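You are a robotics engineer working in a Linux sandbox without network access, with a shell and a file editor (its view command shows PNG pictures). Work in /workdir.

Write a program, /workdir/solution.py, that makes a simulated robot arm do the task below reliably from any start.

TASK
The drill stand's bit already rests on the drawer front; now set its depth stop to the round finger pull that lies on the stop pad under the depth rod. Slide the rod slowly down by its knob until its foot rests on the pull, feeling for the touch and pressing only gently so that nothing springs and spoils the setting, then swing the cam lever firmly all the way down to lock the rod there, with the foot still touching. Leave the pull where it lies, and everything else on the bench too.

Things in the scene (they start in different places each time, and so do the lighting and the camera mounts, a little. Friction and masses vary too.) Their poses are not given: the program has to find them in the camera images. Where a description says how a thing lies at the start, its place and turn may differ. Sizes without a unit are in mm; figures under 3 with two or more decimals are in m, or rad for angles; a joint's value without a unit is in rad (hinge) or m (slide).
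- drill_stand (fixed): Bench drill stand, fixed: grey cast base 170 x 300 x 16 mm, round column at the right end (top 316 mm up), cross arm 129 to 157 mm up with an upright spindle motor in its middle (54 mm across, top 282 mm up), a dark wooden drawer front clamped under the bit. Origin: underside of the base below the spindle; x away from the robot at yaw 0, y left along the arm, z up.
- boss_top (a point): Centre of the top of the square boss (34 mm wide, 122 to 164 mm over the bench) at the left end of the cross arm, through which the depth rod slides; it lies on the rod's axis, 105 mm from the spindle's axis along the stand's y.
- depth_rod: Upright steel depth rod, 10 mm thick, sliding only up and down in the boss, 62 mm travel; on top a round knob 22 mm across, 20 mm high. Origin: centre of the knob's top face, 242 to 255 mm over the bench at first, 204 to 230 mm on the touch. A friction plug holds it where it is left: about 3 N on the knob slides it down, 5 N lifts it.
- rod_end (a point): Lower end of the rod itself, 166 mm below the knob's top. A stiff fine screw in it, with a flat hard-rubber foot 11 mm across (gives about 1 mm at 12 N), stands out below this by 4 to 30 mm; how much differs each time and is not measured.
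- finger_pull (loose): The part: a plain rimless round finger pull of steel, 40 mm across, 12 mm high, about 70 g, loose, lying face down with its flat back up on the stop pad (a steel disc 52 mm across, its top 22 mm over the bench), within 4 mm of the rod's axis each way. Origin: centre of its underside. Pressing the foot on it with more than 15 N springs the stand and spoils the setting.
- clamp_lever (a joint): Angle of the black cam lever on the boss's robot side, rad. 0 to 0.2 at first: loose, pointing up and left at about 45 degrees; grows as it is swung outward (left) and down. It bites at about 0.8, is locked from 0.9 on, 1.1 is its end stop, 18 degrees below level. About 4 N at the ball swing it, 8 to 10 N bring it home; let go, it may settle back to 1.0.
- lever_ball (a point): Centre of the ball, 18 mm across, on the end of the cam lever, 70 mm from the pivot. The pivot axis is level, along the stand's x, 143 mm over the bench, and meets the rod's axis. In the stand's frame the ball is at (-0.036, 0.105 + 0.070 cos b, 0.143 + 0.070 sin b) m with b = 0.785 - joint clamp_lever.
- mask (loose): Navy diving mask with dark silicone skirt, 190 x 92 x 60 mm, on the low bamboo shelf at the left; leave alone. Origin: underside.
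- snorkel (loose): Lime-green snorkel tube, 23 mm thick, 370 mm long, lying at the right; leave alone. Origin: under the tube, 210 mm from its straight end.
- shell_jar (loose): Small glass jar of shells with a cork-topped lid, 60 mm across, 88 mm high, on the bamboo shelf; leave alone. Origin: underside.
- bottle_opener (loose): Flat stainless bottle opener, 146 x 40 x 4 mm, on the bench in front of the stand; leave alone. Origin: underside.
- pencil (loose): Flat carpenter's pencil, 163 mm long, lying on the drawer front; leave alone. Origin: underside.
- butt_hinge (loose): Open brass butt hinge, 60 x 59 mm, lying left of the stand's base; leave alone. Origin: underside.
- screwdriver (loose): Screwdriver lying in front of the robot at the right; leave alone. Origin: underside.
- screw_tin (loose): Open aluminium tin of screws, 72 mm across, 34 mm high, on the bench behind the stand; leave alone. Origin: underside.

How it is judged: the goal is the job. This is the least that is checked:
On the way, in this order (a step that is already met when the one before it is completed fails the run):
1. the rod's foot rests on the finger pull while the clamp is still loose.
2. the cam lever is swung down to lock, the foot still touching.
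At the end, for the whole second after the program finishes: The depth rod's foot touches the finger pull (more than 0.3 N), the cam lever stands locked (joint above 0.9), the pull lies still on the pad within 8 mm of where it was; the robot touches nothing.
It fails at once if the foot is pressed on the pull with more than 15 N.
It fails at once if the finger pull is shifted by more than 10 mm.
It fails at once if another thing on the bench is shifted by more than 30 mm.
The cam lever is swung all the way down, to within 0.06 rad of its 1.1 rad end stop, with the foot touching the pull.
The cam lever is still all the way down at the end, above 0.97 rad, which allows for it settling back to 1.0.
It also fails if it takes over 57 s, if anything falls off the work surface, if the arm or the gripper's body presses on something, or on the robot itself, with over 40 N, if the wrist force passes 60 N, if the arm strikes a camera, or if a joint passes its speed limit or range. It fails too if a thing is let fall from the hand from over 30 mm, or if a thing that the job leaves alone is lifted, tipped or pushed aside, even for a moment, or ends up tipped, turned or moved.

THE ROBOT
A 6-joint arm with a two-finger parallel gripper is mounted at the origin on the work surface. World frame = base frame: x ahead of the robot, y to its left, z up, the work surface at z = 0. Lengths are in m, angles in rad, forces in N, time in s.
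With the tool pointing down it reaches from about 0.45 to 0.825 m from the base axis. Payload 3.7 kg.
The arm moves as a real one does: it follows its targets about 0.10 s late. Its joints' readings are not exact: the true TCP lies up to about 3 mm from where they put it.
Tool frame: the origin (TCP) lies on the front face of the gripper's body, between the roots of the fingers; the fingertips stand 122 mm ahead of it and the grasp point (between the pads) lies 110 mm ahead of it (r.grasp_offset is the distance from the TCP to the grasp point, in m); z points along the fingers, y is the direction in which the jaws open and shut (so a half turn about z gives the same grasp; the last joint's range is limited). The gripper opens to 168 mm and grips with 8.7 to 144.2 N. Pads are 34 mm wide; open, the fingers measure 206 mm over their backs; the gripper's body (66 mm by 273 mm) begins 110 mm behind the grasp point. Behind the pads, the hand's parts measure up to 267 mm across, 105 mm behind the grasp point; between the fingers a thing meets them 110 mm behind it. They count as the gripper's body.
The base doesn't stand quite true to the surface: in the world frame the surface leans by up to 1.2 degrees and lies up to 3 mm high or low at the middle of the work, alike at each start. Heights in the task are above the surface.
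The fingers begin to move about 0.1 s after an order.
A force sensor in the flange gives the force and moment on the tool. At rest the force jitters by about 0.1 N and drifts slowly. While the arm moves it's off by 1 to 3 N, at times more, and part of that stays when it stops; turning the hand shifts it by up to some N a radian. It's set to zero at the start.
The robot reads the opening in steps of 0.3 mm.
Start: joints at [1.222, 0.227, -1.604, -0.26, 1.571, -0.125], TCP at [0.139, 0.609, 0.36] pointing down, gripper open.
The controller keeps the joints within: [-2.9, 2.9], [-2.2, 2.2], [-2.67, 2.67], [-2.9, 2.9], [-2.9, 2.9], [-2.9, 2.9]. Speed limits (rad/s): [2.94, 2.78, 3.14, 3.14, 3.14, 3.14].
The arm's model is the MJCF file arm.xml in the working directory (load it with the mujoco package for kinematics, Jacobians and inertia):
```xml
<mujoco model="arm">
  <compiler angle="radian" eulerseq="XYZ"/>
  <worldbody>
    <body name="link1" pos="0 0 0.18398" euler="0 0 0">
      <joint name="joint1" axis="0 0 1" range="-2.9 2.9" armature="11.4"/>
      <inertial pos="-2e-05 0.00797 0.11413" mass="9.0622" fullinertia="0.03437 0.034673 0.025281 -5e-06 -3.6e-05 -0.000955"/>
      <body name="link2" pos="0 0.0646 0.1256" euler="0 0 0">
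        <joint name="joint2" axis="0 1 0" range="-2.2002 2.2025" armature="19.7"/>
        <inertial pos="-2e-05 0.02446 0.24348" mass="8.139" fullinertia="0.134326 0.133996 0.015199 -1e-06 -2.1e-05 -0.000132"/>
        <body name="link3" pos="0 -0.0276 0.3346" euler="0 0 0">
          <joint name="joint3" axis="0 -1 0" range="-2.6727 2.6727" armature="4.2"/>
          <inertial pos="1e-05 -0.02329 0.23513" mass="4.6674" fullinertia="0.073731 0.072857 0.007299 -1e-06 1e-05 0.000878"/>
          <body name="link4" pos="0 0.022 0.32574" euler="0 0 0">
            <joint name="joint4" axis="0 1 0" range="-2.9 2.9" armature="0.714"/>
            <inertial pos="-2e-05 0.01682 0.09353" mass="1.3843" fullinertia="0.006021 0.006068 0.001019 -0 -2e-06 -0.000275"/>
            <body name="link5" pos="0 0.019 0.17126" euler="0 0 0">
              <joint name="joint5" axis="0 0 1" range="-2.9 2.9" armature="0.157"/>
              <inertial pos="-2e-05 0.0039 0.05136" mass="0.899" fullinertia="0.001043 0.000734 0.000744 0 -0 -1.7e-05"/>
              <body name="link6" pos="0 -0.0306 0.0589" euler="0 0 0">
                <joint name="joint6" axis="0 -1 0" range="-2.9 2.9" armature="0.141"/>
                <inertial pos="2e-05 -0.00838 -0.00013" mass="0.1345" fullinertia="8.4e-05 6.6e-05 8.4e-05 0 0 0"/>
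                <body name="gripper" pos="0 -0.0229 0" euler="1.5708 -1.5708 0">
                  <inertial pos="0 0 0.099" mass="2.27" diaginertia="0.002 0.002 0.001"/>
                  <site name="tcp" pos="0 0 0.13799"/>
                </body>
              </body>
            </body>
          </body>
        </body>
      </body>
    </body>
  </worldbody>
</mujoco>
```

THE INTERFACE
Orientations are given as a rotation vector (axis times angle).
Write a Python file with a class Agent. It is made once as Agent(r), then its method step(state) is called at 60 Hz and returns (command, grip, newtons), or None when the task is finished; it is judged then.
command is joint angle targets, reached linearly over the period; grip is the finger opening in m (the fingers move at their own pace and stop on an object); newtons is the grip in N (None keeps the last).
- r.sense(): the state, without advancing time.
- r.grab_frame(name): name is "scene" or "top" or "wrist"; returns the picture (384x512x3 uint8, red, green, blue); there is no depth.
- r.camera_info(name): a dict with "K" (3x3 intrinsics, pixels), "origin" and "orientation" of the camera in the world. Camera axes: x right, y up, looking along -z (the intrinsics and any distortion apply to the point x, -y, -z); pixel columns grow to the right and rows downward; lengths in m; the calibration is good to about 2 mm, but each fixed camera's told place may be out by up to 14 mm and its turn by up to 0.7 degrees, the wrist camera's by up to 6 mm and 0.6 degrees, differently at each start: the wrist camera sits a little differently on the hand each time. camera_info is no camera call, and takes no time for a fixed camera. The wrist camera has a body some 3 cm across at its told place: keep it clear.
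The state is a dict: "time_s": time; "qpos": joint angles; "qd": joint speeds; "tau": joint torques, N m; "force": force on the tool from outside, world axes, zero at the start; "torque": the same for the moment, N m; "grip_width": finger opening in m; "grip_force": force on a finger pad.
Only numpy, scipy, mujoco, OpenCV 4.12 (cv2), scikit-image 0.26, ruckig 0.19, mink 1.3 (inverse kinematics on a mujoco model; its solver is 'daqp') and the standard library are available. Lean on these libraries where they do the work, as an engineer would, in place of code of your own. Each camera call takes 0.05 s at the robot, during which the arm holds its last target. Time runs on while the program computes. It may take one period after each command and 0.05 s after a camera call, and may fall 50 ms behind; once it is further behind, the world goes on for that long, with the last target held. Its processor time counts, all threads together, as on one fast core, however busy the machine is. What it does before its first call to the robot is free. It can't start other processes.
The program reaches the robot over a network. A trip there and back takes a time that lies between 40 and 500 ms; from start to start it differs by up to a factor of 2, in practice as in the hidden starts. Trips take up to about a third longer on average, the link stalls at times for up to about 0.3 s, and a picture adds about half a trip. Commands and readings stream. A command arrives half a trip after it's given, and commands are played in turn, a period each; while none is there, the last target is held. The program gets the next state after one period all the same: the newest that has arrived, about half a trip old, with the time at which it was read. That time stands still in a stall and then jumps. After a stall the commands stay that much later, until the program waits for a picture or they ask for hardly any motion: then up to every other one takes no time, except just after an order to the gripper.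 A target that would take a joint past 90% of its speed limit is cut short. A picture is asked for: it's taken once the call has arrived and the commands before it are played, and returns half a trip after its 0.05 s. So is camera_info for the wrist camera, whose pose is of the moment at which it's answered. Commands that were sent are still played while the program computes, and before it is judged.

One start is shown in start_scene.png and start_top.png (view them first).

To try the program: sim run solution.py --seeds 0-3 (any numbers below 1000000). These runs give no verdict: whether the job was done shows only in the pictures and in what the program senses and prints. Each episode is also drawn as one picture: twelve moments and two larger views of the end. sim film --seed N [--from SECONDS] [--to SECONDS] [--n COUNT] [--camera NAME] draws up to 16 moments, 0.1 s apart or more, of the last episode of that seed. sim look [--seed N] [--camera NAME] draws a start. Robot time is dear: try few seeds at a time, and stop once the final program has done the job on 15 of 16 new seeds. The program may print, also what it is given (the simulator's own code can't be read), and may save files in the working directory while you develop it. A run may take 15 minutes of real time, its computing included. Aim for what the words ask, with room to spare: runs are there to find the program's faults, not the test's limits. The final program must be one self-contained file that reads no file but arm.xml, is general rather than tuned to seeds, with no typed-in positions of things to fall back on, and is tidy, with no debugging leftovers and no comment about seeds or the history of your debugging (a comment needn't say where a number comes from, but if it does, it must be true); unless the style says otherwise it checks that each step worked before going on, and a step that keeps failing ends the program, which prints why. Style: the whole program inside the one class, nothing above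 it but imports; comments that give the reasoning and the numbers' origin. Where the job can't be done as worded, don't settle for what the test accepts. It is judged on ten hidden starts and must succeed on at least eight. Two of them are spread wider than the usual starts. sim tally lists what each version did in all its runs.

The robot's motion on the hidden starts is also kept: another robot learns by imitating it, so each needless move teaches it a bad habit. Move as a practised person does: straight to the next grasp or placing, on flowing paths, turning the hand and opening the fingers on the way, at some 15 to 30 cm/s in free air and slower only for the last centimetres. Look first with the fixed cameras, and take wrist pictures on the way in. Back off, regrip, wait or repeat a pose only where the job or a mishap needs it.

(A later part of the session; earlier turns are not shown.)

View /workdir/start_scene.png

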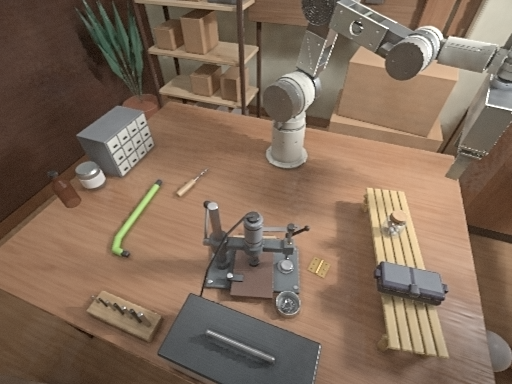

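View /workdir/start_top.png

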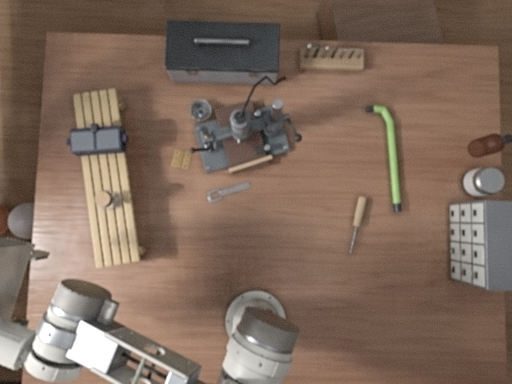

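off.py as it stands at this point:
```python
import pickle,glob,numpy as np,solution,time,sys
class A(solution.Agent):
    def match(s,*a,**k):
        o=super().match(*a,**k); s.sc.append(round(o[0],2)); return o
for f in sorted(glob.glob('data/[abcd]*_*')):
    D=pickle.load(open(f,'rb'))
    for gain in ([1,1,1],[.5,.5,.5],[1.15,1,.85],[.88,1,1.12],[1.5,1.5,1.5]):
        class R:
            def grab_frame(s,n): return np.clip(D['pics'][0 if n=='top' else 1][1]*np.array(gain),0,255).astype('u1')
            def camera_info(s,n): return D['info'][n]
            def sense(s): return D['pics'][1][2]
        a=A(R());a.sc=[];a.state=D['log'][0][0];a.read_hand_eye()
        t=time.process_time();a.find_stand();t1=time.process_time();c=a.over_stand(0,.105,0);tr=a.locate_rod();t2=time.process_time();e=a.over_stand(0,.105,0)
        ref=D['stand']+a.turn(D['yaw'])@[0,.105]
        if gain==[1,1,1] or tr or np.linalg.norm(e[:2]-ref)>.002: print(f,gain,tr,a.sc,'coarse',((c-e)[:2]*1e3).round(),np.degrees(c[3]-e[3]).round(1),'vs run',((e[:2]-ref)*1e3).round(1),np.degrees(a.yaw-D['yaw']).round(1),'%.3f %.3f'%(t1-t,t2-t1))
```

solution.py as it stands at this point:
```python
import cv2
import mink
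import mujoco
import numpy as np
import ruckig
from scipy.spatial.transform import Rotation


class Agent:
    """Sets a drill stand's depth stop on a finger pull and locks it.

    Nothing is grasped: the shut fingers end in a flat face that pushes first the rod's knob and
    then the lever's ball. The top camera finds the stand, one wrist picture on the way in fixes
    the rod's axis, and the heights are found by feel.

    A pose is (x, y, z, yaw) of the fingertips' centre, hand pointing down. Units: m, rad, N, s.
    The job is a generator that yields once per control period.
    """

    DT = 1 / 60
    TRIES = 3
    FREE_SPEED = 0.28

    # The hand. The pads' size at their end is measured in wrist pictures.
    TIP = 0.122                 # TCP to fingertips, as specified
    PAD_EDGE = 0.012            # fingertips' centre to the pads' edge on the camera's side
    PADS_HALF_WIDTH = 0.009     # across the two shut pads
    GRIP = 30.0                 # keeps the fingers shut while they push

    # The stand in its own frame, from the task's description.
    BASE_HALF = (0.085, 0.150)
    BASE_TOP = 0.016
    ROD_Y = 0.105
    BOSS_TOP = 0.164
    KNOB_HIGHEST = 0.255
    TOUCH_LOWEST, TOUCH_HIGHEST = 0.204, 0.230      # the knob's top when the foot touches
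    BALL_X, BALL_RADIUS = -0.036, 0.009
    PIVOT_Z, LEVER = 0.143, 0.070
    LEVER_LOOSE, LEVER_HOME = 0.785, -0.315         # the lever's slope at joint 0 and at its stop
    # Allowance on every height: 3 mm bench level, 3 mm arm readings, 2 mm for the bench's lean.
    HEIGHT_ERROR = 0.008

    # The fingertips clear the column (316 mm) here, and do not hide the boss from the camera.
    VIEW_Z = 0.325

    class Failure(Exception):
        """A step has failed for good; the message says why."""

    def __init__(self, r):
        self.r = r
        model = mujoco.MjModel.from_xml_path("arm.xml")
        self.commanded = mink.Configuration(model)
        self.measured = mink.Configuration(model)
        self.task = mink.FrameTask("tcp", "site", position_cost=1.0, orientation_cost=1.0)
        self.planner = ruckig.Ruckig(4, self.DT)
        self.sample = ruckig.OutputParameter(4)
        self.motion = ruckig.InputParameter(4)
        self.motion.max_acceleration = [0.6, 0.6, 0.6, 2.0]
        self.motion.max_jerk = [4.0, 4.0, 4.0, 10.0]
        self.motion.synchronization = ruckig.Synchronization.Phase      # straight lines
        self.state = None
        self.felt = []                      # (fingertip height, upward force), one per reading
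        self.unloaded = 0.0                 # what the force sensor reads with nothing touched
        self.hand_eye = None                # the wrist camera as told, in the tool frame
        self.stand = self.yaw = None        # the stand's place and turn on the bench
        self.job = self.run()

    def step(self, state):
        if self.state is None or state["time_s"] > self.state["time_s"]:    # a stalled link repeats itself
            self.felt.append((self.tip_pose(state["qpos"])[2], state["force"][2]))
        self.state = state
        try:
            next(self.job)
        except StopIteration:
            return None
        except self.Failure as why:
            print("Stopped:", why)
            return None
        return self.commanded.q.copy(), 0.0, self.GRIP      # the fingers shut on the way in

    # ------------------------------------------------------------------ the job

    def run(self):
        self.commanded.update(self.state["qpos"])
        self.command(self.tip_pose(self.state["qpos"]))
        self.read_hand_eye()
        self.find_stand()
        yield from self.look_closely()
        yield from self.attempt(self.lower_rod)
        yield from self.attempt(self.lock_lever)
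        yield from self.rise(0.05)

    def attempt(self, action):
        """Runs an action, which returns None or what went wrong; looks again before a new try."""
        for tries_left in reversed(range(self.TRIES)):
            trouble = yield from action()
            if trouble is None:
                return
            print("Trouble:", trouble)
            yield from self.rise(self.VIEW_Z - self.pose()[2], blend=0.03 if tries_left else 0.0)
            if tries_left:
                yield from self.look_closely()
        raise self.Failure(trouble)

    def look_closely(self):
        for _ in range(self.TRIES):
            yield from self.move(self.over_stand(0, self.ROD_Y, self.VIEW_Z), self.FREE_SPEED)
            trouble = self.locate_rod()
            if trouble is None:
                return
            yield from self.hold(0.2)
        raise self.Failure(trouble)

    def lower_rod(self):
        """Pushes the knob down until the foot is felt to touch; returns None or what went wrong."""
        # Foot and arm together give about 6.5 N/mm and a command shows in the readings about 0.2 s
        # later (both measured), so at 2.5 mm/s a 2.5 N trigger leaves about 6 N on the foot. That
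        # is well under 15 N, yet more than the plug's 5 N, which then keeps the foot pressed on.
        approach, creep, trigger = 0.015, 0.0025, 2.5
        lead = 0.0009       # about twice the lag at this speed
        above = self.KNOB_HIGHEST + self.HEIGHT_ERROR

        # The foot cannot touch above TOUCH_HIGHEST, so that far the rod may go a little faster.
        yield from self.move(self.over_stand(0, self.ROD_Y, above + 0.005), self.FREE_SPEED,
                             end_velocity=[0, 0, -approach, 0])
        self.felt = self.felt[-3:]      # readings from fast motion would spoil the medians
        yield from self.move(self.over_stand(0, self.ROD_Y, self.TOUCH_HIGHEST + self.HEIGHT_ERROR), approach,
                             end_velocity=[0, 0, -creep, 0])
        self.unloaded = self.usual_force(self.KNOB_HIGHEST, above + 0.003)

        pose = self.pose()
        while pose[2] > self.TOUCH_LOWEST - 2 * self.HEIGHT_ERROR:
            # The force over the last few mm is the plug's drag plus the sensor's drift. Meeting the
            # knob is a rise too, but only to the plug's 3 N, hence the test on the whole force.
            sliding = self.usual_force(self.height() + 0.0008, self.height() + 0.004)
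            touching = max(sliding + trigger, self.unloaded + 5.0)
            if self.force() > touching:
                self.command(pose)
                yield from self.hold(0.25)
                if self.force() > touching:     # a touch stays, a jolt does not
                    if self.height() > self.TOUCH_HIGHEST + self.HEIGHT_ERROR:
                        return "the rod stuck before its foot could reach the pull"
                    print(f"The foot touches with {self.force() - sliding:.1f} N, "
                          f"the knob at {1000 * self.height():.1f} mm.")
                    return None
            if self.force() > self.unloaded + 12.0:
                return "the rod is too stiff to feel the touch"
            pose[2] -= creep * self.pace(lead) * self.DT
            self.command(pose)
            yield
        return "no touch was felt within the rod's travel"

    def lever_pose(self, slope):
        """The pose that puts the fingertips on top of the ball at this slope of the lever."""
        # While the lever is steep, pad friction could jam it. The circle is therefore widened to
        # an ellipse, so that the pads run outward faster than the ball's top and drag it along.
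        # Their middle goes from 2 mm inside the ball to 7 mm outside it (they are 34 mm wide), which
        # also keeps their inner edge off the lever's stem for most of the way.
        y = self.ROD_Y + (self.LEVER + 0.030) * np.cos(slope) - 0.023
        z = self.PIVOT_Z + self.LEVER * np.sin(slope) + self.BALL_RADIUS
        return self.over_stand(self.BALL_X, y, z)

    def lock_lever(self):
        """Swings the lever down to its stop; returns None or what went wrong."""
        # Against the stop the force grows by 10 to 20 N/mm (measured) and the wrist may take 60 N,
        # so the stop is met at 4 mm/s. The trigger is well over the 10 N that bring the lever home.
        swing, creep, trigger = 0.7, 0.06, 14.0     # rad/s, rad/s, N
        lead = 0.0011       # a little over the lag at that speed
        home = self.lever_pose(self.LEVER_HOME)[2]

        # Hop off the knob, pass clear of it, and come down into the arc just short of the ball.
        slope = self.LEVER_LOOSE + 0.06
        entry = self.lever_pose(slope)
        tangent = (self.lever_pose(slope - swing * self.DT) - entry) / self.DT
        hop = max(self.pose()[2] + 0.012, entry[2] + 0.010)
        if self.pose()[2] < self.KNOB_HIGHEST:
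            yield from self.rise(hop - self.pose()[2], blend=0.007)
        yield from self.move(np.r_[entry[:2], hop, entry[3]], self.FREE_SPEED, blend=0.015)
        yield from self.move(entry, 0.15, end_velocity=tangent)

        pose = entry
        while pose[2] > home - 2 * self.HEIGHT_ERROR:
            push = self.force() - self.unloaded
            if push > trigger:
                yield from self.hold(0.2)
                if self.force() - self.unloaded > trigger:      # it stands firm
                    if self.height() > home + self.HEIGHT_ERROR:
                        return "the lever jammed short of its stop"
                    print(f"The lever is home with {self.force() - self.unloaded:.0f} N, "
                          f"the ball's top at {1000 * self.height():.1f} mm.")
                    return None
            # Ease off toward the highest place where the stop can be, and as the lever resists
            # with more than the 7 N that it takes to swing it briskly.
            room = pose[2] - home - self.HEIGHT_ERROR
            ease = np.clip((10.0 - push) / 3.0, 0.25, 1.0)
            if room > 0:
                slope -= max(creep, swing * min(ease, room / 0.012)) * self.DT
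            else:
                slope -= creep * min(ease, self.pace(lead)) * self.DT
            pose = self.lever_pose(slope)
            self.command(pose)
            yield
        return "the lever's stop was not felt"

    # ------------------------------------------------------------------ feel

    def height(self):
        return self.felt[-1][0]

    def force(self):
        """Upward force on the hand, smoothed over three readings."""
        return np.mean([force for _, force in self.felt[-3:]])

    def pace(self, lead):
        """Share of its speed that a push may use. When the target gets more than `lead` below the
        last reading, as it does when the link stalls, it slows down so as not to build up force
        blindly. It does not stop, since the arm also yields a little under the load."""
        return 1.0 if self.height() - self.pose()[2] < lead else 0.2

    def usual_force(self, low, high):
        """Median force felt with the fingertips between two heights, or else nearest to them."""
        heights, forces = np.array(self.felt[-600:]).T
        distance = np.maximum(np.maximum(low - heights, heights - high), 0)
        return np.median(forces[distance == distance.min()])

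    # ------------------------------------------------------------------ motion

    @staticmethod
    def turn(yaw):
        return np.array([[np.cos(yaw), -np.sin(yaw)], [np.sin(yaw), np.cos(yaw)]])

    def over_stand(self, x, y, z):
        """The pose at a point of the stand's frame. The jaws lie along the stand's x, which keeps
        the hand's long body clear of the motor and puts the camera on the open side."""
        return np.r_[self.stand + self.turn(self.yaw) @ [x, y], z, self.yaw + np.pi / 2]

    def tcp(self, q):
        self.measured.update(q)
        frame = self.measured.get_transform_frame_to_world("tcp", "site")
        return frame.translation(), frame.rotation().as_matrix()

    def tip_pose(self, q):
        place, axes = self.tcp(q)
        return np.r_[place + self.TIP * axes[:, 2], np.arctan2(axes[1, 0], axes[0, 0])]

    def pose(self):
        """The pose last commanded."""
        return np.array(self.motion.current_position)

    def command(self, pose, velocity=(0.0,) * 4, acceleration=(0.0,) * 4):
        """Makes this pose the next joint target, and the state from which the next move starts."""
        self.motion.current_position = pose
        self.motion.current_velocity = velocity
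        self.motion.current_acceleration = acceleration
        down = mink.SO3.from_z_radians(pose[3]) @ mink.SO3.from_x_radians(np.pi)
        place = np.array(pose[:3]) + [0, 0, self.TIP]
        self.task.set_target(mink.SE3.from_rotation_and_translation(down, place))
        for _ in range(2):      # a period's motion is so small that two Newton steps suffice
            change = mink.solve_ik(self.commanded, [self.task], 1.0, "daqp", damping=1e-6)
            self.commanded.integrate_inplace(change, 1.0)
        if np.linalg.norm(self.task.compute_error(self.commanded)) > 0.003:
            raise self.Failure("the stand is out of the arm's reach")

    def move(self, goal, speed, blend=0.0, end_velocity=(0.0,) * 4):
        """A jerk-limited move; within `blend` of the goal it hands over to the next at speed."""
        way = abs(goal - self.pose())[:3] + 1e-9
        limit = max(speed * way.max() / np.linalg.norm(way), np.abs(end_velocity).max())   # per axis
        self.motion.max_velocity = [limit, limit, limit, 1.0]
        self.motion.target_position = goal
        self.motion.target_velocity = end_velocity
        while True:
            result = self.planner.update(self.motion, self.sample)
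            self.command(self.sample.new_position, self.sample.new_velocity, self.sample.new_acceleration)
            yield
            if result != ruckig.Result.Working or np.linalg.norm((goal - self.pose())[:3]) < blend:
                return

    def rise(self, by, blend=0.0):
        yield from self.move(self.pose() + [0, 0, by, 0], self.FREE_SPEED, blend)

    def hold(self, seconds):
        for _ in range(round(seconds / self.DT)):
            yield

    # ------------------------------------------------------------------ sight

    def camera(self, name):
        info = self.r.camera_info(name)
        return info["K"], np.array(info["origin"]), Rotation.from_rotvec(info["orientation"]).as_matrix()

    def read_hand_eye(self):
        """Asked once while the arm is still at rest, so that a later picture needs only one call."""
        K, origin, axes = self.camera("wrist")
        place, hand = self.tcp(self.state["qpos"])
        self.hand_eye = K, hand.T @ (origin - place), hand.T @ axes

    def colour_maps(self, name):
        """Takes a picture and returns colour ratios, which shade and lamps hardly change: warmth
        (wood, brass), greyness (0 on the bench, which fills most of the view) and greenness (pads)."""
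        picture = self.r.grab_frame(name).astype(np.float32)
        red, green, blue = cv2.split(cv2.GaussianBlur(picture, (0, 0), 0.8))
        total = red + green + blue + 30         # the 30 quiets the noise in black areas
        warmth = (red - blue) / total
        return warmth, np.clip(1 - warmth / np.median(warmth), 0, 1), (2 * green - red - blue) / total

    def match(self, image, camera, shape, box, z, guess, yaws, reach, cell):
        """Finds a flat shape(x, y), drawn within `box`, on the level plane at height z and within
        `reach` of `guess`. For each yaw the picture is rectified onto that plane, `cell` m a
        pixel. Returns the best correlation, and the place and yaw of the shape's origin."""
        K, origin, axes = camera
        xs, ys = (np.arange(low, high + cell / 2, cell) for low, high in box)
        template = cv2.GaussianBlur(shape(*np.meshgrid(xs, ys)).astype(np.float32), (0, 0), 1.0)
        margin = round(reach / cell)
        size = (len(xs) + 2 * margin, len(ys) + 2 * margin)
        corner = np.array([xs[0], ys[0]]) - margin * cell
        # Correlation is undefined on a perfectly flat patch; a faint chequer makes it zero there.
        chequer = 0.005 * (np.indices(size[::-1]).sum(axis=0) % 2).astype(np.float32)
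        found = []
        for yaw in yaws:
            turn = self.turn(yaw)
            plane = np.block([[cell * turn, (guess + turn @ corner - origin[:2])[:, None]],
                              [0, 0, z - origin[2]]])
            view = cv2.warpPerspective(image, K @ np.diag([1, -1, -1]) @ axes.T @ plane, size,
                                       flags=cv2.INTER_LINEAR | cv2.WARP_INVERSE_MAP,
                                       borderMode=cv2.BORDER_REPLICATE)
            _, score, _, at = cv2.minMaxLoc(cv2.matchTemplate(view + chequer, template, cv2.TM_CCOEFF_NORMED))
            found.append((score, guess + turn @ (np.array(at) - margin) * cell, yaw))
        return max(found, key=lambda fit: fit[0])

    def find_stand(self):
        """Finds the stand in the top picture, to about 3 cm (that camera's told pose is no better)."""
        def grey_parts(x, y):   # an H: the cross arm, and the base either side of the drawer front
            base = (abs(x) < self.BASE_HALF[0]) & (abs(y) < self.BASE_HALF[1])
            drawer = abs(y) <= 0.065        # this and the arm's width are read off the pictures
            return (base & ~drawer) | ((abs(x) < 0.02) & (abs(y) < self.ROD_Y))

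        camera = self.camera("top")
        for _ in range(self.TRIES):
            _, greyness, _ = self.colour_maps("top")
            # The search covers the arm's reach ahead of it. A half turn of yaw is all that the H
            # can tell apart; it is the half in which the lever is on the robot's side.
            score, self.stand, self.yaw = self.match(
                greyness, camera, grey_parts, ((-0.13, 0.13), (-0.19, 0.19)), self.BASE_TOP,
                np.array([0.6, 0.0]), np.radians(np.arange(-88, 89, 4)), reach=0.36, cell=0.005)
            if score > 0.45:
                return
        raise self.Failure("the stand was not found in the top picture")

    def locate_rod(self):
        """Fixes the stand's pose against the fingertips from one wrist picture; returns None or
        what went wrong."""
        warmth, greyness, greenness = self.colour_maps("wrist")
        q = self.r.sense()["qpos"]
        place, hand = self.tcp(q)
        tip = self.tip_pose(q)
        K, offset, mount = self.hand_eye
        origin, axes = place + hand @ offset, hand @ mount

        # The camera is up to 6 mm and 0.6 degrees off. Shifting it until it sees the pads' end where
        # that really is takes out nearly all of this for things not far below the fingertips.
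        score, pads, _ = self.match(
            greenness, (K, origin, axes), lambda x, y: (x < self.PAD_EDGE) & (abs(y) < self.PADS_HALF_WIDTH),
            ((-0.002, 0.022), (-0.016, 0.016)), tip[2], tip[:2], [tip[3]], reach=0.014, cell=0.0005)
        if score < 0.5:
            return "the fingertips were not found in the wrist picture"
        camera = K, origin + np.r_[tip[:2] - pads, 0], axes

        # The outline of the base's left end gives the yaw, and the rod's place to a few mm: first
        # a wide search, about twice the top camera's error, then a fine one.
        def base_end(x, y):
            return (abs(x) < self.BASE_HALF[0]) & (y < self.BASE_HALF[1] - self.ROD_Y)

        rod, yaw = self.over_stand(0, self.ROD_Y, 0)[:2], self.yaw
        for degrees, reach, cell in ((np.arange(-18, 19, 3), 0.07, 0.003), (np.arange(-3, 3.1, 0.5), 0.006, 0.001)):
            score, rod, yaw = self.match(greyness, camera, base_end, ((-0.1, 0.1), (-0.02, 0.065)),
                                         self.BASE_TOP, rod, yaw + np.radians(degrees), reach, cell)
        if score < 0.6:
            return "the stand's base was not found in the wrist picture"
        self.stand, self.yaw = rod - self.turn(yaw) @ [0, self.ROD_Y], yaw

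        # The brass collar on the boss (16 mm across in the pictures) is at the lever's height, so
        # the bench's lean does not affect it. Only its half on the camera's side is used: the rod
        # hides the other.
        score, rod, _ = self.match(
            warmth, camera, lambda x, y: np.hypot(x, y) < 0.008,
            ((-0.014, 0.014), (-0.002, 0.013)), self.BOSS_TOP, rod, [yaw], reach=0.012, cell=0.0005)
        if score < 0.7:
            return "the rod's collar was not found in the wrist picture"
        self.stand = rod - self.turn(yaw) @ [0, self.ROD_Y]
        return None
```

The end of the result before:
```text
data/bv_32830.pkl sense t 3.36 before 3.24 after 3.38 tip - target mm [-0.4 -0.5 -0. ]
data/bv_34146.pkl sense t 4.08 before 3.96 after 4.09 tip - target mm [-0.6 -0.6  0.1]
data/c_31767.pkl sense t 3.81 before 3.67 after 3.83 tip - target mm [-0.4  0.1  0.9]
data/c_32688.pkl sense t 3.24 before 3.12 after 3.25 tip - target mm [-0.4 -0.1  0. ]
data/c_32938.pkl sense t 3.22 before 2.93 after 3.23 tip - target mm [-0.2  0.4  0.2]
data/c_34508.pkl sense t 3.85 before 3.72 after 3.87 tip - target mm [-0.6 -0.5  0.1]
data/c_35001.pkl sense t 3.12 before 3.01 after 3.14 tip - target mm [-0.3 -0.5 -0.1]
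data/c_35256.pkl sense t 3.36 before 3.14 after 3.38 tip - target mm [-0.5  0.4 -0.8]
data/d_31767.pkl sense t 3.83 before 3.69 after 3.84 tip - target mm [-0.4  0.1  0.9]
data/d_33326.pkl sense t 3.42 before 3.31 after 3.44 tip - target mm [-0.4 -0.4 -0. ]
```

```bash
cd /workdir; cat > t8.py <<'E'
import pickle,glob,numpy as np,solution,cv2
class A(solution.Agent):
    def match(s,*a,**k):
        o=super().match(*a,**k); s.o.append('%.2f %s'%(o[0],(s.turn(o[2]).T@(o[1]-a[5])*1e3).round(1)+0)); return o
I=[]
for f in sorted(glob.glob('data/[abcd]*_*')):
    D=pickle.load(open(f,'rb'))
    class R:
        def grab_frame(s,n): return D['pics'][0 if n=='top' else 1][1]
        def camera_info(s,n): return D['info'][n]
        def sense(s): return D['pics'][1][2]
    a=A(R());a.o=[];a.state=D['log'][0][0];a.read_hand_eye();a.find_stand();a.locate_rod();print(f,a.o[1:],((a.stand-D['stand'])*1e3).round(1))
    g=a.colour_maps('wrist')[2][180:290,235:315];I.append(np.vstack([D['pics'][1][1][180:290,235:315,::-1],np.dstack([np.clip((g+.05)/.2*255,0,255).astype('u1')]*3)]))
cv2.imwrite('/tmp/c.png',cv2.resize(np.hstack(I),None,fx=2,fy=2))
E
python t8.py
```

View /tmp/c.png

```text
data/a_31006.pkl ['0.82 [-0.5  4. ]', '0.90 [ -6. -27.]', '0.91 [0. 0.]', '0.95 [1.5 3.5]'] [0.2 0.1]
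data/a_33838.pkl ['0.78 [-1.5 -2.5]', '0.94 [-21.  -6.]', '0.95 [-1. -1.]', '0.96 [1.5 2. ]'] [ 0.4 -0.3]
data/bv_32830.pkl ['0.75 [-1.5 -2. ]', '0.91 [-30.  -3.]', '0.92 [1. 0.]', '0.95 [-0.5  3. ]'] [0.8 0.2]
data/bv_34146.pkl ['0.76 [ 2. -1.]', '0.89 [-21.   6.]', '0.91 [ 1. -1.]', '0.96 [0.5 2. ]'] [-0.6 -0.1]
data/c_31767.pkl ['0.80 [-1.5 -3. ]', '0.95 [6. 9.]', '0.96 [-1.  0.]', '0.96 [-3.5  1.5]'] [ 0.5 -0.5]
data/c_32688.pkl ['0.79 [1.  5.5]', '0.92 [ -9. -12.]', '0.93 [0. 0.]', '0.96 [-1.  3.]'] [-0.9  0.6]
data/c_32938.pkl ['0.76 [3. 0.]', '0.93 [-18. -18.]', '0.94 [0. 1.]', '0.95 [1.5 1.5]'] [0. 0.]
data/c_34508.pkl ['0.79 [ 0. -2.]', '0.90 [-12. -18.]', '0.91 [-1.  0.]', '0.96 [-0.5  1. ]'] [-0.9 -0.1]
data/c_35001.pkl ['0.78 [ 2.5 -5. ]', '0.94 [-27. -12.]', '0.96 [1. 0.]', '0.96 [-0.5  2. ]'] [1.1 0.3]
data/c_35256.pkl ['0.80 [0.5 4. ]', '0.91 [ -3. -12.]', '0.93 [-1.  1.]', '0.96 [-0.5  3. ]'] [-0.5  0.3]
data/d_31767.pkl ['0.80 [14.  2.]', '0.95 [ 9. -6.]', '0.96 [ 1. -1.]', '0.96 [-4.  2.]'] [0. 0.]
data/d_33326.pkl ['0.80 [ 0. -4.]', '0.91 [-27. -24.]', '0.92 [1. 1.]', '0.96 [1.  1.5]'] [0. 0.]
```

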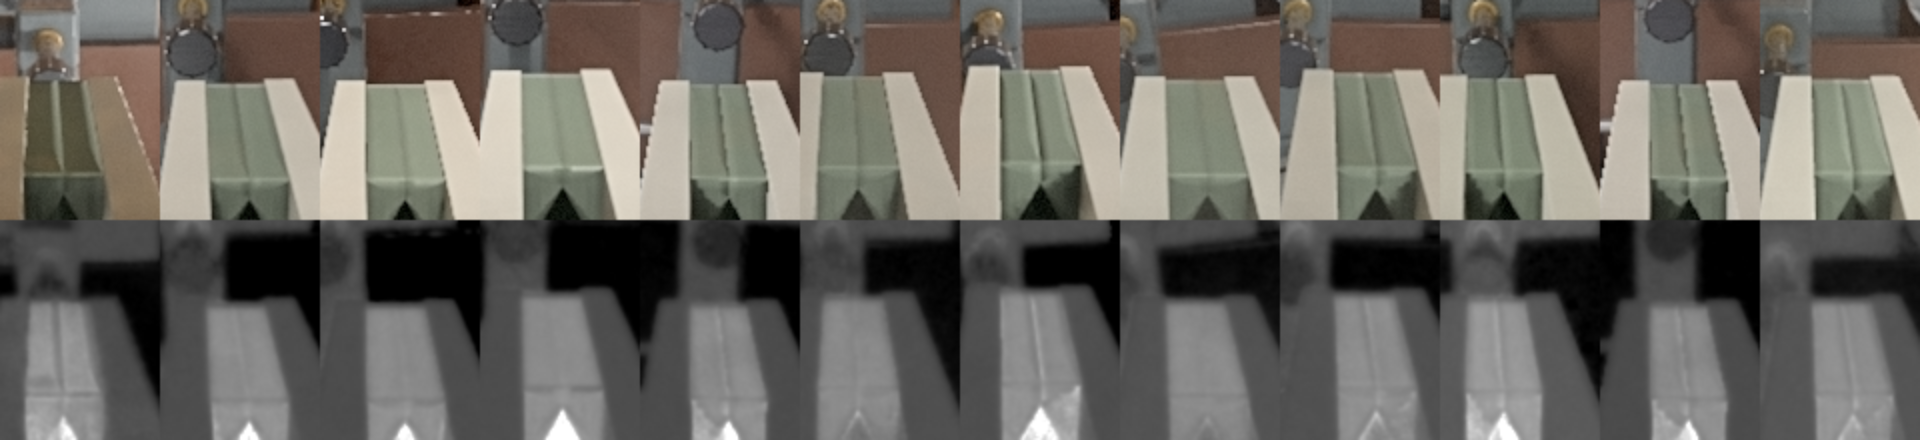

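```bash
cd /workdir; cat > t9.py <<'E'
import pickle,glob,numpy as np,solution,cv2
class A(solution.Agent):
    def match(s,*a,**k):
        s.o.append(a); return super().match(*a,**k)
for f in sorted(glob.glob('data/[abcd]*_*')):
    D=pickle.load(open(f,'rb'));out=[]
    class R:
        def grab_frame(s,n): return D['pics'][0 if n=='top' else 1][1]
        def camera_info(s,n): return D['info'][n]
        def sense(s): return D['pics'][1][2]
    a=A(R());a.o=[];a.state=D['log'][0][0];a.read_hand_eye();a.find_stand();a.locate_rod()
    _,cam,shape,box,z,g0,yaws=a.o[1];T=a.turn(yaws[0])
    for gain,floor in (([1,1,1],0),([1,1,1],.015),([1,1.03,1],.015),([1,.97,1],.015),([.5,.5,.5],.015)):
        r,g,b=cv2.split(cv2.GaussianBlur(D['pics'][1][1].astype('f4')*np.float32(gain),(0,0),.8));m_=np.maximum((2*g-r-b)/(r+g+b+30),floor)
        s1,p1,_=a.match(m_,cam,shape,box,z,g0,yaws,.014,.0005)
        s2,_,_=a.match(m_,cam,shape,box,z,p1+T@[.011,0],yaws,.004,.0005)
        out.append('%.2f %-11s %.2f'%(s1,(T.T@(p1-g0)*1e3).round(1)+0,s2))
    print(f[5:13],' | '.join(out))
E
python t9.py
```

```text
a_31006. 0.93 [-0.5  4. ] 0.58 | 0.95 [-0.5  4. ] 0.64 | 0.92 [-0.5  4. ] 0.56 | 0.92 [-1.5  4. ] 0.61 | 0.95 [-1.  4.]   0.66
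a_33838. 0.93 [-1.5 -2.5] 0.63 | 0.95 [-2.  -2.5] 0.66 | 0.92 [-1.5 -2.5] 0.63 | 0.94 [-2.5 -2.5] 0.62 | 0.95 [-2.  -2.5] 0.65
bv_32830 0.94 [-2. -2.]   0.60 | 0.96 [-2. -2.]   0.64 | 0.93 [-2. -2.]   0.58 | 0.95 [-3. -2.]   0.64 | 0.96 [-2. -2.]   0.63
bv_34146 0.93 [ 1.5 -1. ] 0.65 | 0.95 [ 1.5 -1. ] 0.66 | 0.92 [ 1.5 -1. ] 0.64 | 0.95 [ 1. -1.]   0.61 | 0.95 [ 1.5 -1. ] 0.65
c_31767. 0.95 [-1.5 -3. ] 0.71 | 0.96 [-1.5 -3. ] 0.66 | 0.94 [-1.5 -3. ] 0.71 | 0.94 [-2.5 -3. ] 0.62 | 0.96 [-1.5 -3. ] 0.65
c_32688. 0.92 [1.  5.5]   0.66 | 0.95 [0.5 5.5]   0.67 | 0.91 [1.  5.5]   0.65 | 0.94 [-0.5  5.5] 0.63 | 0.95 [0.5 5.5]   0.66
c_32938. 0.92 [3. 0.]     0.58 | 0.94 [2.5 0. ]   0.65 | 0.91 [3. 0.]     0.56 | 0.93 [2. 0.]     0.62 | 0.94 [2.5 0. ]   0.65
c_34508. 0.92 [-0.5 -2. ] 0.58 | 0.95 [-0.5 -2. ] 0.63 | 0.91 [-0.5 -2. ] 0.56 | 0.94 [-1.5 -2. ] 0.62 | 0.95 [-0.5 -2. ] 0.63
c_35001. 0.92 [ 2. -5.]   0.56 | 0.95 [ 1.5 -5. ] 0.64 | 0.91 [ 2. -5.]   0.54 | 0.95 [ 1. -5.]   0.62 | 0.95 [ 1.5 -5. ] 0.64
c_35256. 0.92 [0.5 4. ]   0.68 | 0.95 [0.5 4. ]   0.66 | 0.91 [0.5 4. ]   0.67 | 0.96 [-0.5  4. ] 0.66 | 0.95 [0.5 4. ]   0.66
d_31767. 0.95 [-1.5 -3. ] 0.73 | 0.96 [-1.5 -3. ] 0.66 | 0.94 [-1.5 -3. ] 0.80 | 0.95 [-2.5 -3. ] 0.63 | 0.96 [-1.5 -3. ] 0.65
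d_33326. 0.91 [ 0. -4.]   0.51 | 0.95 [-0.5 -4. ] 0.63 | 0.90 [ 0. -4.]   0.49 | 0.95 [-1. -4.]   0.62 | 0.95 [-0.5 -4. ] 0.63
```

```bash
cd /workdir; python - <<'E'
s=open('solution.py').read()
def rep(a,b):
    global s
    assert s.count(a)==1,a
    s=s.replace(a,b)
rep("""        return warmth, np.clip(1 - warmth / np.median(warmth), 0, 1), (2 * green - red - blue) / total
""","""        greyness = np.clip(1 - warmth / np.median(warmth), 0, 1)
        # Greenness is floored at about the stand's own, or its grey arm would look like a green
        # strip against the reddish drawer front.
        greenness = np.maximum((2 * green - red - blue) / total, 0.015)
        return warmth, greyness, greenness
""")
rep("""reach=0.014, cell=0.0005)
        if score < 0.5:""","""reach=0.011, cell=0.0005)
        if score < 0.75:""")
rep("""        tip = self.tip_pose(q)
        K, offset""","""        tip = self.tip_pose(q)
        if np.linalg.norm((tip - self.pose())[:3]) > 0.0025:
            return "the arm had not come to rest for the wrist picture"
        K, offset""")
rep("grows by 10 to 20 N/mm","grows by 5 to 20 N/mm")
rep("""        pixel. Returns the best correlation, and the place and yaw of the shape's origin.\"\"\"""","""        pixel. Returns the best correlation, and the place and yaw of the shape's origin. True
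        matches score about 0.75 in the top picture and 0.9 or more in the wrist picture.\"\"\"""")
open('solution.py','w').write(s)
E
sed -i "s/data\/\[abcd\]\*_\*/data\/[abc]*_*/" off.py; python off.py | cut -c1-130; sim run solution.py --seeds 11 | grep -v drawn;  sim run solution.py --seeds 200-207 | grep -v -e drawn -e printed
```

```text
data/a_31006.pkl [1, 1, 1] the arm had not come to rest for the wrist picture [0.7] coarse [0. 0.] 0.0 vs run [-4.9 23.5] -2.0 0.0
data/a_31006.pkl [0.5, 0.5, 0.5] the arm had not come to rest for the wrist picture [0.7] coarse [0. 0.] 0.0 vs run [-4.9 23.5] -2
data/a_31006.pkl [1.15, 1, 0.85] the arm had not come to rest for the wrist picture [0.72] coarse [0. 0.] 0.0 vs run [-4.9 23.5] -
data/a_31006.pkl [0.88, 1, 1.12] the arm had not come to rest for the wrist picture [0.59] coarse [0. 0.] 0.0 vs run [-4.9 23.5] -
data/a_31006.pkl [1.5, 1.5, 1.5] the arm had not come to rest for the wrist picture [0.7] coarse [0. 0.] 0.0 vs run [-4.9 23.5] -2
data/a_33838.pkl [1, 1, 1] the arm had not come to rest for the wrist picture [0.77] coarse [0. 0.] 0.0 vs run [21.2  2.9] -3.0 0.
data/a_33838.pkl [0.5, 0.5, 0.5] the arm had not come to rest for the wrist picture [0.77] coarse [0. 0.] 0.0 vs run [21.2  2.9] -
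data/a_33838.pkl [1.15, 1, 0.85] the arm had not come to rest for the wrist picture [0.8] coarse [0. 0.] 0.0 vs run [26.2  2.2] -3
data/a_33838.pkl [0.88, 1, 1.12] the arm had not come to rest for the wrist picture [0.66] coarse [0. 0.] 0.0 vs run [21.2  2.9] -
data/a_33838.pkl [1.5, 1.5, 1.5] the arm had not come to rest for the wrist picture [0.76] coarse [0. 0.] 0.0 vs run [21.2  2.9] -
data/bv_32830.pkl [1, 1, 1] the arm had not come to rest for the wrist picture [0.76] coarse [0. 0.] 0.0 vs run [28.9  5.6] -3.0 0
data/bv_32830.pkl [0.5, 0.5, 0.5] the arm had not come to rest for the wrist picture [0.76] coarse [0. 0.] 0.0 vs run [28.9  5.6] 
data/bv_32830.pkl [1.15, 1, 0.85] the arm had not come to rest for the wrist picture [0.77] coarse [0. 0.] 0.0 vs run [28.9  5.6] 
data/bv_32830.pkl [0.88, 1, 1.12] the arm had not come to rest for the wrist picture [0.66] coarse [0. 0.] 0.0 vs run [28.9  5.6] 
data/bv_32830.pkl [1.5, 1.5, 1.5] the arm had not come to rest for the wrist picture [0.75] coarse [0. 0.] 0.0 vs run [46.6  4.6] 
data/bv_34146.pkl [1, 1, 1] the arm had not come to rest for the wrist picture [0.75] coarse [0. 0.] 0.0 vs run [19.8 -7.2] -2.0 0
data/bv_34146.pkl [0.5, 0.5, 0.5] the arm had not come to rest for the wrist picture [0.75] coarse [0. 0.] 0.0 vs run [19.8 -7.2] 
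data/bv_34146.pkl [1.15, 1, 0.85] the arm had not come to rest for the wrist picture [0.77] coarse [0. 0.] 0.0 vs run [19.8 -7.2] 
data/bv_34146.pkl [0.88, 1, 1.12] the arm had not come to rest for the wrist picture [0.63] coarse [0. 0.] 0.0 vs run [ 9.4 -6.6] 
data/bv_34146.pkl [1.5, 1.5, 1.5] the arm had not come to rest for the wrist picture [0.73] coarse [0. 0.] 0.0 vs run [19.8 -7.2] 
data/c_31767.pkl [1, 1, 1] the arm had not come to rest for the wrist picture [0.74] coarse [0. 0.] 0.0 vs run [-8.9 -5.7] -0.0 0.
data/c_31767.pkl [0.5, 0.5, 0.5] the arm had not come to rest for the wrist picture [0.74] coarse [0. 0.] 0.0 vs run [-8.9 -5.7] -
data/c_31767.pkl [1.15, 1, 0.85] the arm had not come to rest for the wrist picture [0.75] coarse [0. 0.] 0.0 vs run [-8.9 -5.7] -
data/c_31767.pkl [0.88, 1, 1.12] the arm had not come to rest for the wrist picture [0.66] coarse [0. 0.] 0.0 vs run [-8.9 -5.7] -
data/c_31767.pkl [1.5, 1.5, 1.5] the arm had not come to rest for the wrist picture [0.73] coarse [0. 0.] 0.0 vs run [-8.9 -5.7] -
data/c_32688.pkl [1, 1, 1] the arm had not come to rest for the wrist picture [0.79] coarse [0. 0.] 0.0 vs run [12.7  4.1] -2.0 0.
data/c_32688.pkl [0.5, 0.5, 0.5] the arm had not come to rest for the wrist picture [0.79] coarse [0. 0.] 0.0 vs run [12.7  4.1] -
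data/c_32688.pkl [1.15, 1, 0.85] the arm had not come to rest for the wrist picture [0.79] coarse [0. 0.] 0.0 vs run [12.7  4.1] -
data/c_32688.pkl [0.88, 1, 1.12] the arm had not come to rest for the wrist picture [0.63] coarse [0. 0.] 0.0 vs run [1.2 9.1] 2.0
data/c_32688.pkl [1.5, 1.5, 1.5] the arm had not come to rest for the wrist picture [0.78] coarse [0. 0.] 0.0 vs run [12.7  4.1] -
data/c_32938.pkl [1, 1, 1] the arm had not come to rest for the wrist picture [0.78] coarse [0. 0.] 0.0 vs run [15.7 16.3] -3.0 0.
data/c_32938.pkl [0.5, 0.5, 0.5] the arm had not come to rest for the wrist picture [0.78] coarse [0. 0.] 0.0 vs run [15.7 16.3] -
data/c_32938.pkl [1.15, 1, 0.85] the arm had not come to rest for the wrist picture [0.81] coarse [0. 0.] 0.0 vs run [15.7 16.3] -
data/c_32938.pkl [0.88, 1, 1.12] the arm had not come to rest for the wrist picture [0.65] coarse [0. 0.] 0.0 vs run [10.7 16.3] -
data/c_32938.pkl [1.5, 1.5, 1.5] the arm had not come to rest for the wrist picture [0.78] coarse [0. 0.] 0.0 vs run [15.7 16.3] -
data/c_34508.pkl [1, 1, 1] the arm had not come to rest for the wrist picture [0.75] coarse [0. 0.] 0.0 vs run [15.9 14.4] -2.0 0.
data/c_34508.pkl [0.5, 0.5, 0.5] the arm had not come to rest for the wrist picture [0.75] coarse [0. 0.] 0.0 vs run [15.9 14.4] -
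data/c_34508.pkl [1.15, 1, 0.85] the arm had not come to rest for the wrist picture [0.77] coarse [0. 0.] 0.0 vs run [15.9 14.4] -
data/c_34508.pkl [0.88, 1, 1.12] the arm had not come to rest for the wrist picture [0.66] coarse [0. 0.] 0.0 vs run [15.9 14.4] -
data/c_34508.pkl [1.5, 1.5, 1.5] the arm had not come to rest for the wrist picture [0.75] coarse [0. 0.] 0.0 vs run [15.9 14.4] -
data/c_35001.pkl [1, 1, 1] the arm had not come to rest for the wrist picture [0.75] coarse [0. 0.] 0.0 vs run [24.  15.4] 1.0 0.0
data/c_35001.pkl [0.5, 0.5, 0.5] the arm had not come to rest for the wrist picture [0.75] coarse [0. 0.] 0.0 vs run [24.  15.4] 1
data/c_35001.pkl [1.15, 1, 0.85] the arm had not come to rest for the wrist picture [0.76] coarse [0. 0.] 0.0 vs run [24.  15.4] 1
data/c_35001.pkl [0.88, 1, 1.12] the arm had not come to rest for the wrist picture [0.64] coarse [0. 0.] 0.0 vs run [19.1 14.3] 1
data/c_35001.pkl [1.5, 1.5, 1.5] the arm had not come to rest for the wrist picture [0.75] coarse [0. 0.] 0.0 vs run [24.  15.4] 1
data/c_35256.pkl [1, 1, 1] the arm had not come to rest for the wrist picture [0.78] coarse [0. 0.] 0.0 vs run [7.7 5.4] -1.0 0.04
data/c_35256.pkl [0.5, 0.5, 0.5] the arm had not come to rest for the wrist picture [0.78] coarse [0. 0.] 0.0 vs run [7.7 5.4] -1.
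data/c_35256.pkl [1.15, 1, 0.85] the arm had not come to rest for the wrist picture [0.79] coarse [0. 0.] 0.0 vs run [7.7 5.4] -1.
data/c_35256.pkl [0.88, 1, 1.12] the arm had not come to rest for the wrist picture [0.67] coarse [0. 0.] 0.0 vs run [7.7 5.4] -1.
data/c_35256.pkl [1.5, 1.5, 1.5] the arm had not come to rest for the wrist picture [0.78] coarse [0. 0.] 0.0 vs run [7.7 5.4] -1.
seed 11: ran (24.12 s)
  peaks (forces smoothed over 0.04 s; joint_speed as a share of its limit): {'wrist_N': 16.84, 'joint_speed': 0.21}
  printed:
    The foot touches with 5.9 N, the knob at 220.1 mm.
    The lever is home with 15 N, the ball's top at 126.4 mm.
1 run
seed 200: ran (31.63 s)
  peaks (forces smoothed over 0.04 s; joint_speed as a share of its limit): {'wrist_N': 25.82, 'joint_speed': 0.23}
    The foot touches with 6.3 N, the knob at 199.8 mm.
    The lever is home with 20 N, the ball's top at 122.3 mm.
seed 201: ran (25.75 s)
  peaks (forces smoothed over 0.04 s; joint_speed as a share of its limit): {'wrist_N': 25.46, 'joint_speed': 0.25}
    The foot touches with 6.0 N, the knob at 213.7 mm.
    The lever is home with 18 N, the ball's top at 125.8 mm.
seed 202: ran (30.74 s)
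  peaks (forces smoothed over 0.04 s; joint_speed as a share of its limit): {'wrist_N': 20.18, 'joint_speed': 0.2}
    The foot touches with 6.4 N, the knob at 202.3 mm.
    The lever is home with 16 N, the ball's top at 125.5 mm.
seed 203: ran (21.48 s)
  peaks (forces smoothed over 0.04 s; joint_speed as a share of its limit): {'wrist_N': 19.54, 'joint_speed': 0.22}
    The foot touches with 6.0 N, the knob at 225.0 mm.
    The lever is home with 16 N, the ball's top at 125.5 mm.
seed 204: ran (22.4 s)
  peaks (forces smoothed over 0.04 s; joint_speed as a share of its limit): {'wrist_N': 18.75, 'joint_speed': 0.2}
    The foot touches with 4.8 N, the knob at 222.9 mm.
    The lever is home with 15 N, the ball's top at 122.9 mm.
seed 205: ran (31.07 s)
  peaks (forces smoothed over 0.04 s; joint_speed as a share of its limit): {'wrist_N': 18.13, 'joint_speed': 0.24}
    The foot touches with 6.3 N, the knob at 202.8 mm.
    The lever is home with 15 N, the ball's top at 126.4 mm.
seed 206: ran (25.75 s)
  peaks (forces smoothed over 0.04 s; joint_speed as a share of its limit): {'wrist_N': 20.98, 'joint_speed': 0.22}
    The foot touches with 5.4 N, the knob at 213.8 mm.
    The lever is home with 15 N, the ball's top at 124.8 mm.
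seed 207: ran (27.61 s)
  peaks (forces smoothed over 0.04 s; joint_speed as a share of its limit): {'wrist_N': 20.74, 'joint_speed': 0.21}
    The foot touches with 5.3 N, the knob at 208.9 mm.
    The lever is home with 16 N, the ball's top at 125.0 mm.
8 run
```

```bash
cd /workdir; sed -i "s/a.read_hand_eye()$/a.read_hand_eye();a.motion.current_position=a.tip_pose(D['pics'][1][2]['qpos'])/" off.py; python off.py | cut -c1-140; sim run solution.py --seeds 208-215 | grep -v -e drawn -e printed; sim tally; python - <<'E'
import cv2,glob,os,numpy as np
I=[]
for s in range(200,216):
    f=max(glob.glob(f'pics/film_*_{s}.png'),key=os.path.getmtime);im=cv2.imread(f)
    I.append(np.hstack([im[840:1030,210:450],cv2.resize(im[720:960,720:1080],(285,190))]))
cv2.imwrite('/tmp/c.png',np.vstack([np.hstack(I[i:i+4]) for i in range(0,16,4)]))
E
```

View /tmp/c.png

```text
data/a_31006.pkl [1, 1, 1] None [0.7, 0.95, 0.9, 0.91, 0.95] coarse [-5. 23.] -2.0 vs run [0.2 0.1] -0.0 0.060 0.032
data/a_33838.pkl [1, 1, 1] None [0.77, 0.95, 0.94, 0.95, 0.96] coarse [21.  3.] -3.0 vs run [0.4 0.2] 0.0 0.061 0.029
data/bv_32830.pkl [1, 1, 1] None [0.76, 0.96, 0.91, 0.92, 0.95] coarse [29.  5.] -3.5 vs run [-0.2  0.5] 0.5 0.064 0.032
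data/bv_34146.pkl [1, 1, 1] None [0.75, 0.95, 0.89, 0.91, 0.96] coarse [20. -8.] -2.0 vs run [0.3 0.4] -0.0 0.056 0.031
data/c_31767.pkl [1, 1, 1] None [0.74, 0.96, 0.95, 0.96, 0.96] coarse [-9. -6.] -0.5 vs run [-0.2  0.2] 0.5 0.051 0.029
data/c_32688.pkl [1, 1, 1] None [0.79, 0.95, 0.92, 0.93, 0.96] coarse [12.  4.] -1.5 vs run [0.6 0.4] -0.5 0.048 0.030
data/c_32938.pkl [1, 1, 1] None [0.78, 0.94, 0.93, 0.94, 0.95] coarse [16. 16.] -3.0 vs run [-0.   0.5] 0.0 0.047 0.026
data/c_34508.pkl [1, 1, 1] None [0.75, 0.95, 0.9, 0.91, 0.96] coarse [16. 14.] -1.5 vs run [0.1 0.2] -0.5 0.050 0.030
data/c_35001.pkl [1, 1, 1] None [0.75, 0.95, 0.94, 0.96, 0.96] coarse [24. 14.] 0.5 vs run [-0.   1.1] 0.5 0.056 0.029
data/c_35256.pkl [1, 1, 1] None [0.78, 0.95, 0.91, 0.93, 0.96] coarse [7. 5.] -0.5 vs run [ 0.3 -0.1] -0.5 0.058 0.032
seed 208: ran (30.43 s)
  peaks (forces smoothed over 0.04 s; joint_speed as a share of its limit): {'wrist_N': 23.55, 'joint_speed': 0.27}
    The foot touches with 6.2 N, the knob at 202.5 mm.
    The lever is home with 18 N, the ball's top at 123.0 mm.
seed 209: ran (23.01 s)
  peaks (forces smoothed over 0.04 s; joint_speed as a share of its limit): {'wrist_N': 17.57, 'joint_speed': 0.21}
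    The foot touches with 5.2 N, the knob at 221.6 mm.
    The lever is home with 15 N, the ball's top at 122.9 mm.
seed 210: ran (30.78 s)
  peaks (forces smoothed over 0.04 s; joint_speed as a share of its limit): {'wrist_N': 18.25, 'joint_speed': 0.2}
    The foot touches with 5.5 N, the knob at 203.0 mm.
    The lever is home with 15 N, the ball's top at 124.8 mm.
seed 211: ran (21.72 s)
  peaks (forces smoothed over 0.04 s; joint_speed as a share of its limit): {'wrist_N': 27.16, 'joint_speed': 0.28}
    The foot touches with 6.4 N, the knob at 223.4 mm.
    The lever is home with 19 N, the ball's top at 125.6 mm.
seed 212: ran (27.94 s)
  peaks (forces smoothed over 0.04 s; joint_speed as a share of its limit): {'wrist_N': 31.92, 'joint_speed': 0.27}
    The foot touches with 6.2 N, the knob at 207.8 mm.
    The lever is home with 23 N, the ball's top at 124.5 mm.
seed 213: ran (26.68 s)
  peaks (forces smoothed over 0.04 s; joint_speed as a share of its limit): {'wrist_N': 20.73, 'joint_speed': 0.2}
    The foot touches with 5.8 N, the knob at 211.8 mm.
    The lever is home with 16 N, the ball's top at 124.1 mm.
seed 214: ran (26.37 s)
  peaks (forces smoothed over 0.04 s; joint_speed as a share of its limit): {'wrist_N': 22.74, 'joint_speed': 0.23}
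    The foot touches with 6.1 N, the knob at 212.7 mm.
    The lever is home with 17 N, the ball's top at 122.9 mm.
seed 215: ran (25.31 s)
  peaks (forces smoothed over 0.04 s; joint_speed as a share of its limit): {'wrist_N': 27.25, 'joint_speed': 0.28}
    The foot touches with 6.4 N, the knob at 214.0 mm.
    The lever is home with 20 N, the ball's top at 125.3 mm.
8 run
version 1, probe0.py: 2 runs, on seeds 0-1; peak wrist force 0 N, highest fall 0 mm, largest shift of a thing to be left alone 0 mm
version 2, probe1.py: 2 runs, on seeds 0-1; peak wrist force 3 N, highest fall 0 mm, largest shift of a thing to be left alone 0 mm
version 3, dev.py: 2 runs, on seeds 0-1; peak wrist force 40 N, highest fall 0 mm, largest shift of a thing to be left alone 1 mm
version 4, dev.py: 2 runs, on seeds 2-3; peak wrist force 39 N, highest fall 0 mm, largest shift of a thing to be left alone 1 mm
version 5, dev.py: 6 runs, on seeds 10-15; peak wrist force 33 N, highest fall 0 mm, largest shift of a thing to be left alone 1 mm
version 6, solution.py: 8 runs, on seeds 100-107; peak wrist force 54 N, highest fall 0 mm, largest shift of a thing to be left alone 1 mm
version 7, dev.py: 2 runs, on seeds 11,103; peak wrist force 34 N, highest fall 0 mm, largest shift of a thing to be left alone 1 mm
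version 8, solution.py as it stands: 17 runs, on seeds 11,200-215; peak wrist force 32 N, highest fall 0 mm, largest shift of a thing to be left alone 1 mm
```

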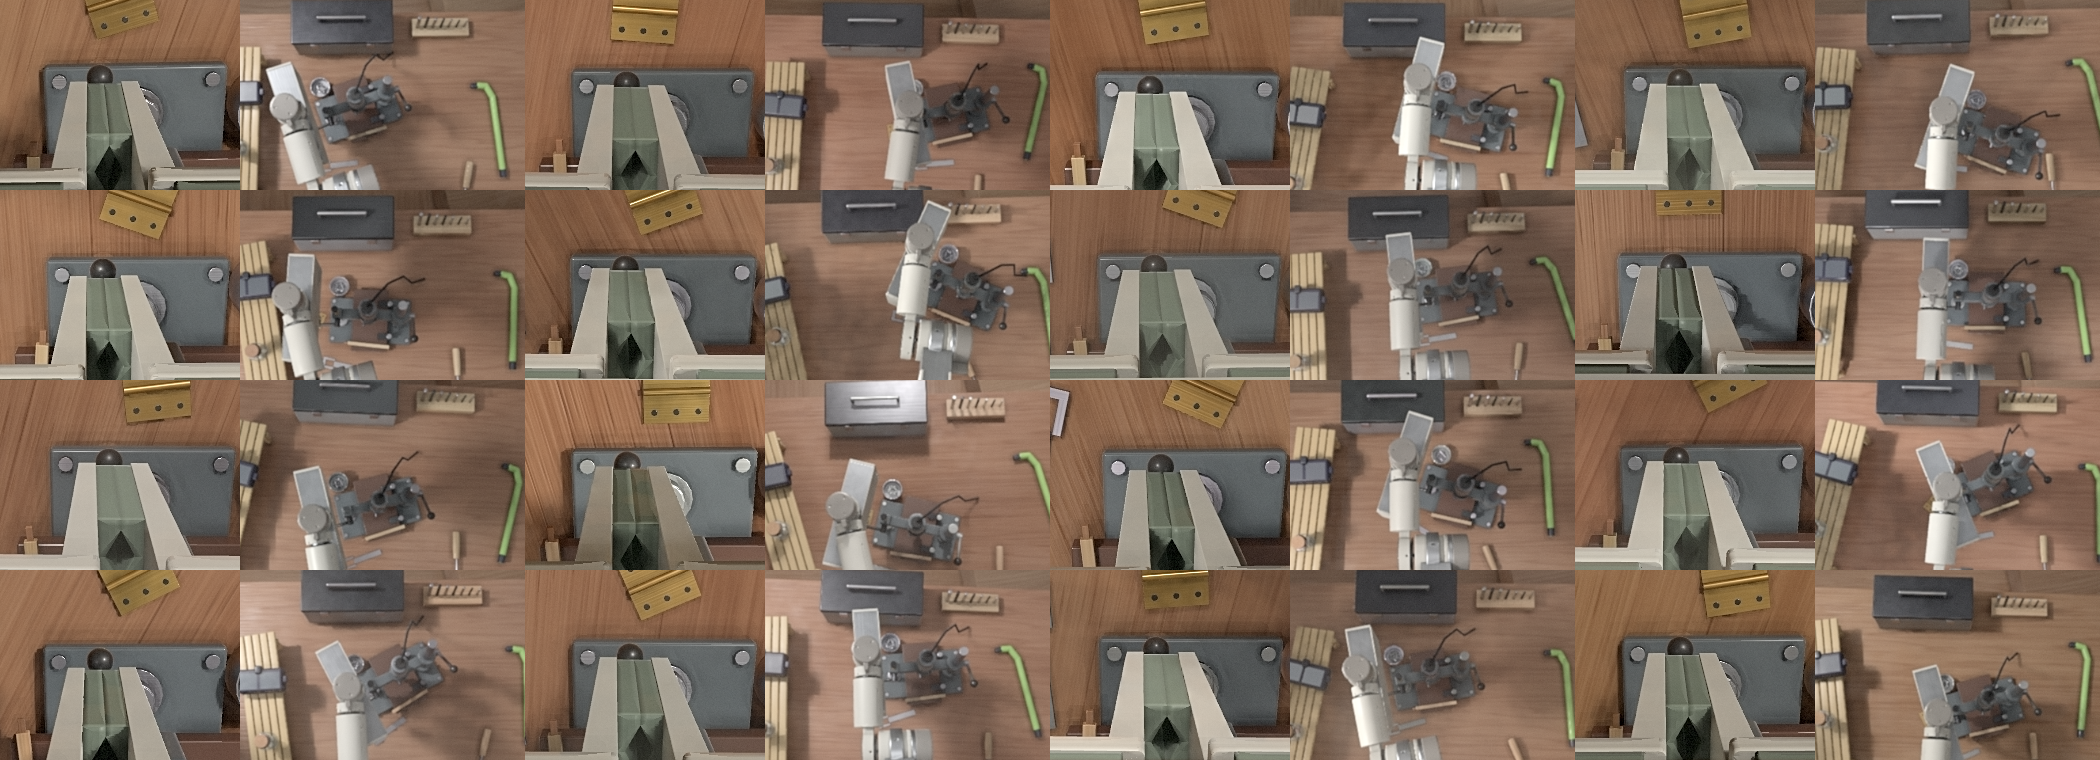

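```bash
cd /workdir; mkdir -p /tmp/scratch; mv an*.py t[0-9].py probe*.py dev.* wrap.txt off.py rot.py kin.py plot.py show.py crop.py data /tmp/scratch/; rm -rf __pycache__; ls; sim tally | tail -1
```

```text
arm.xml
pics
solution.py
start_scene.png
start_top.png
version 8, solution.py as it stands: 17 runs, on seeds 11,200-215; peak wrist force 32 N, highest fall 0 mm, largest shift of a thing to be left alone 1 mm
```

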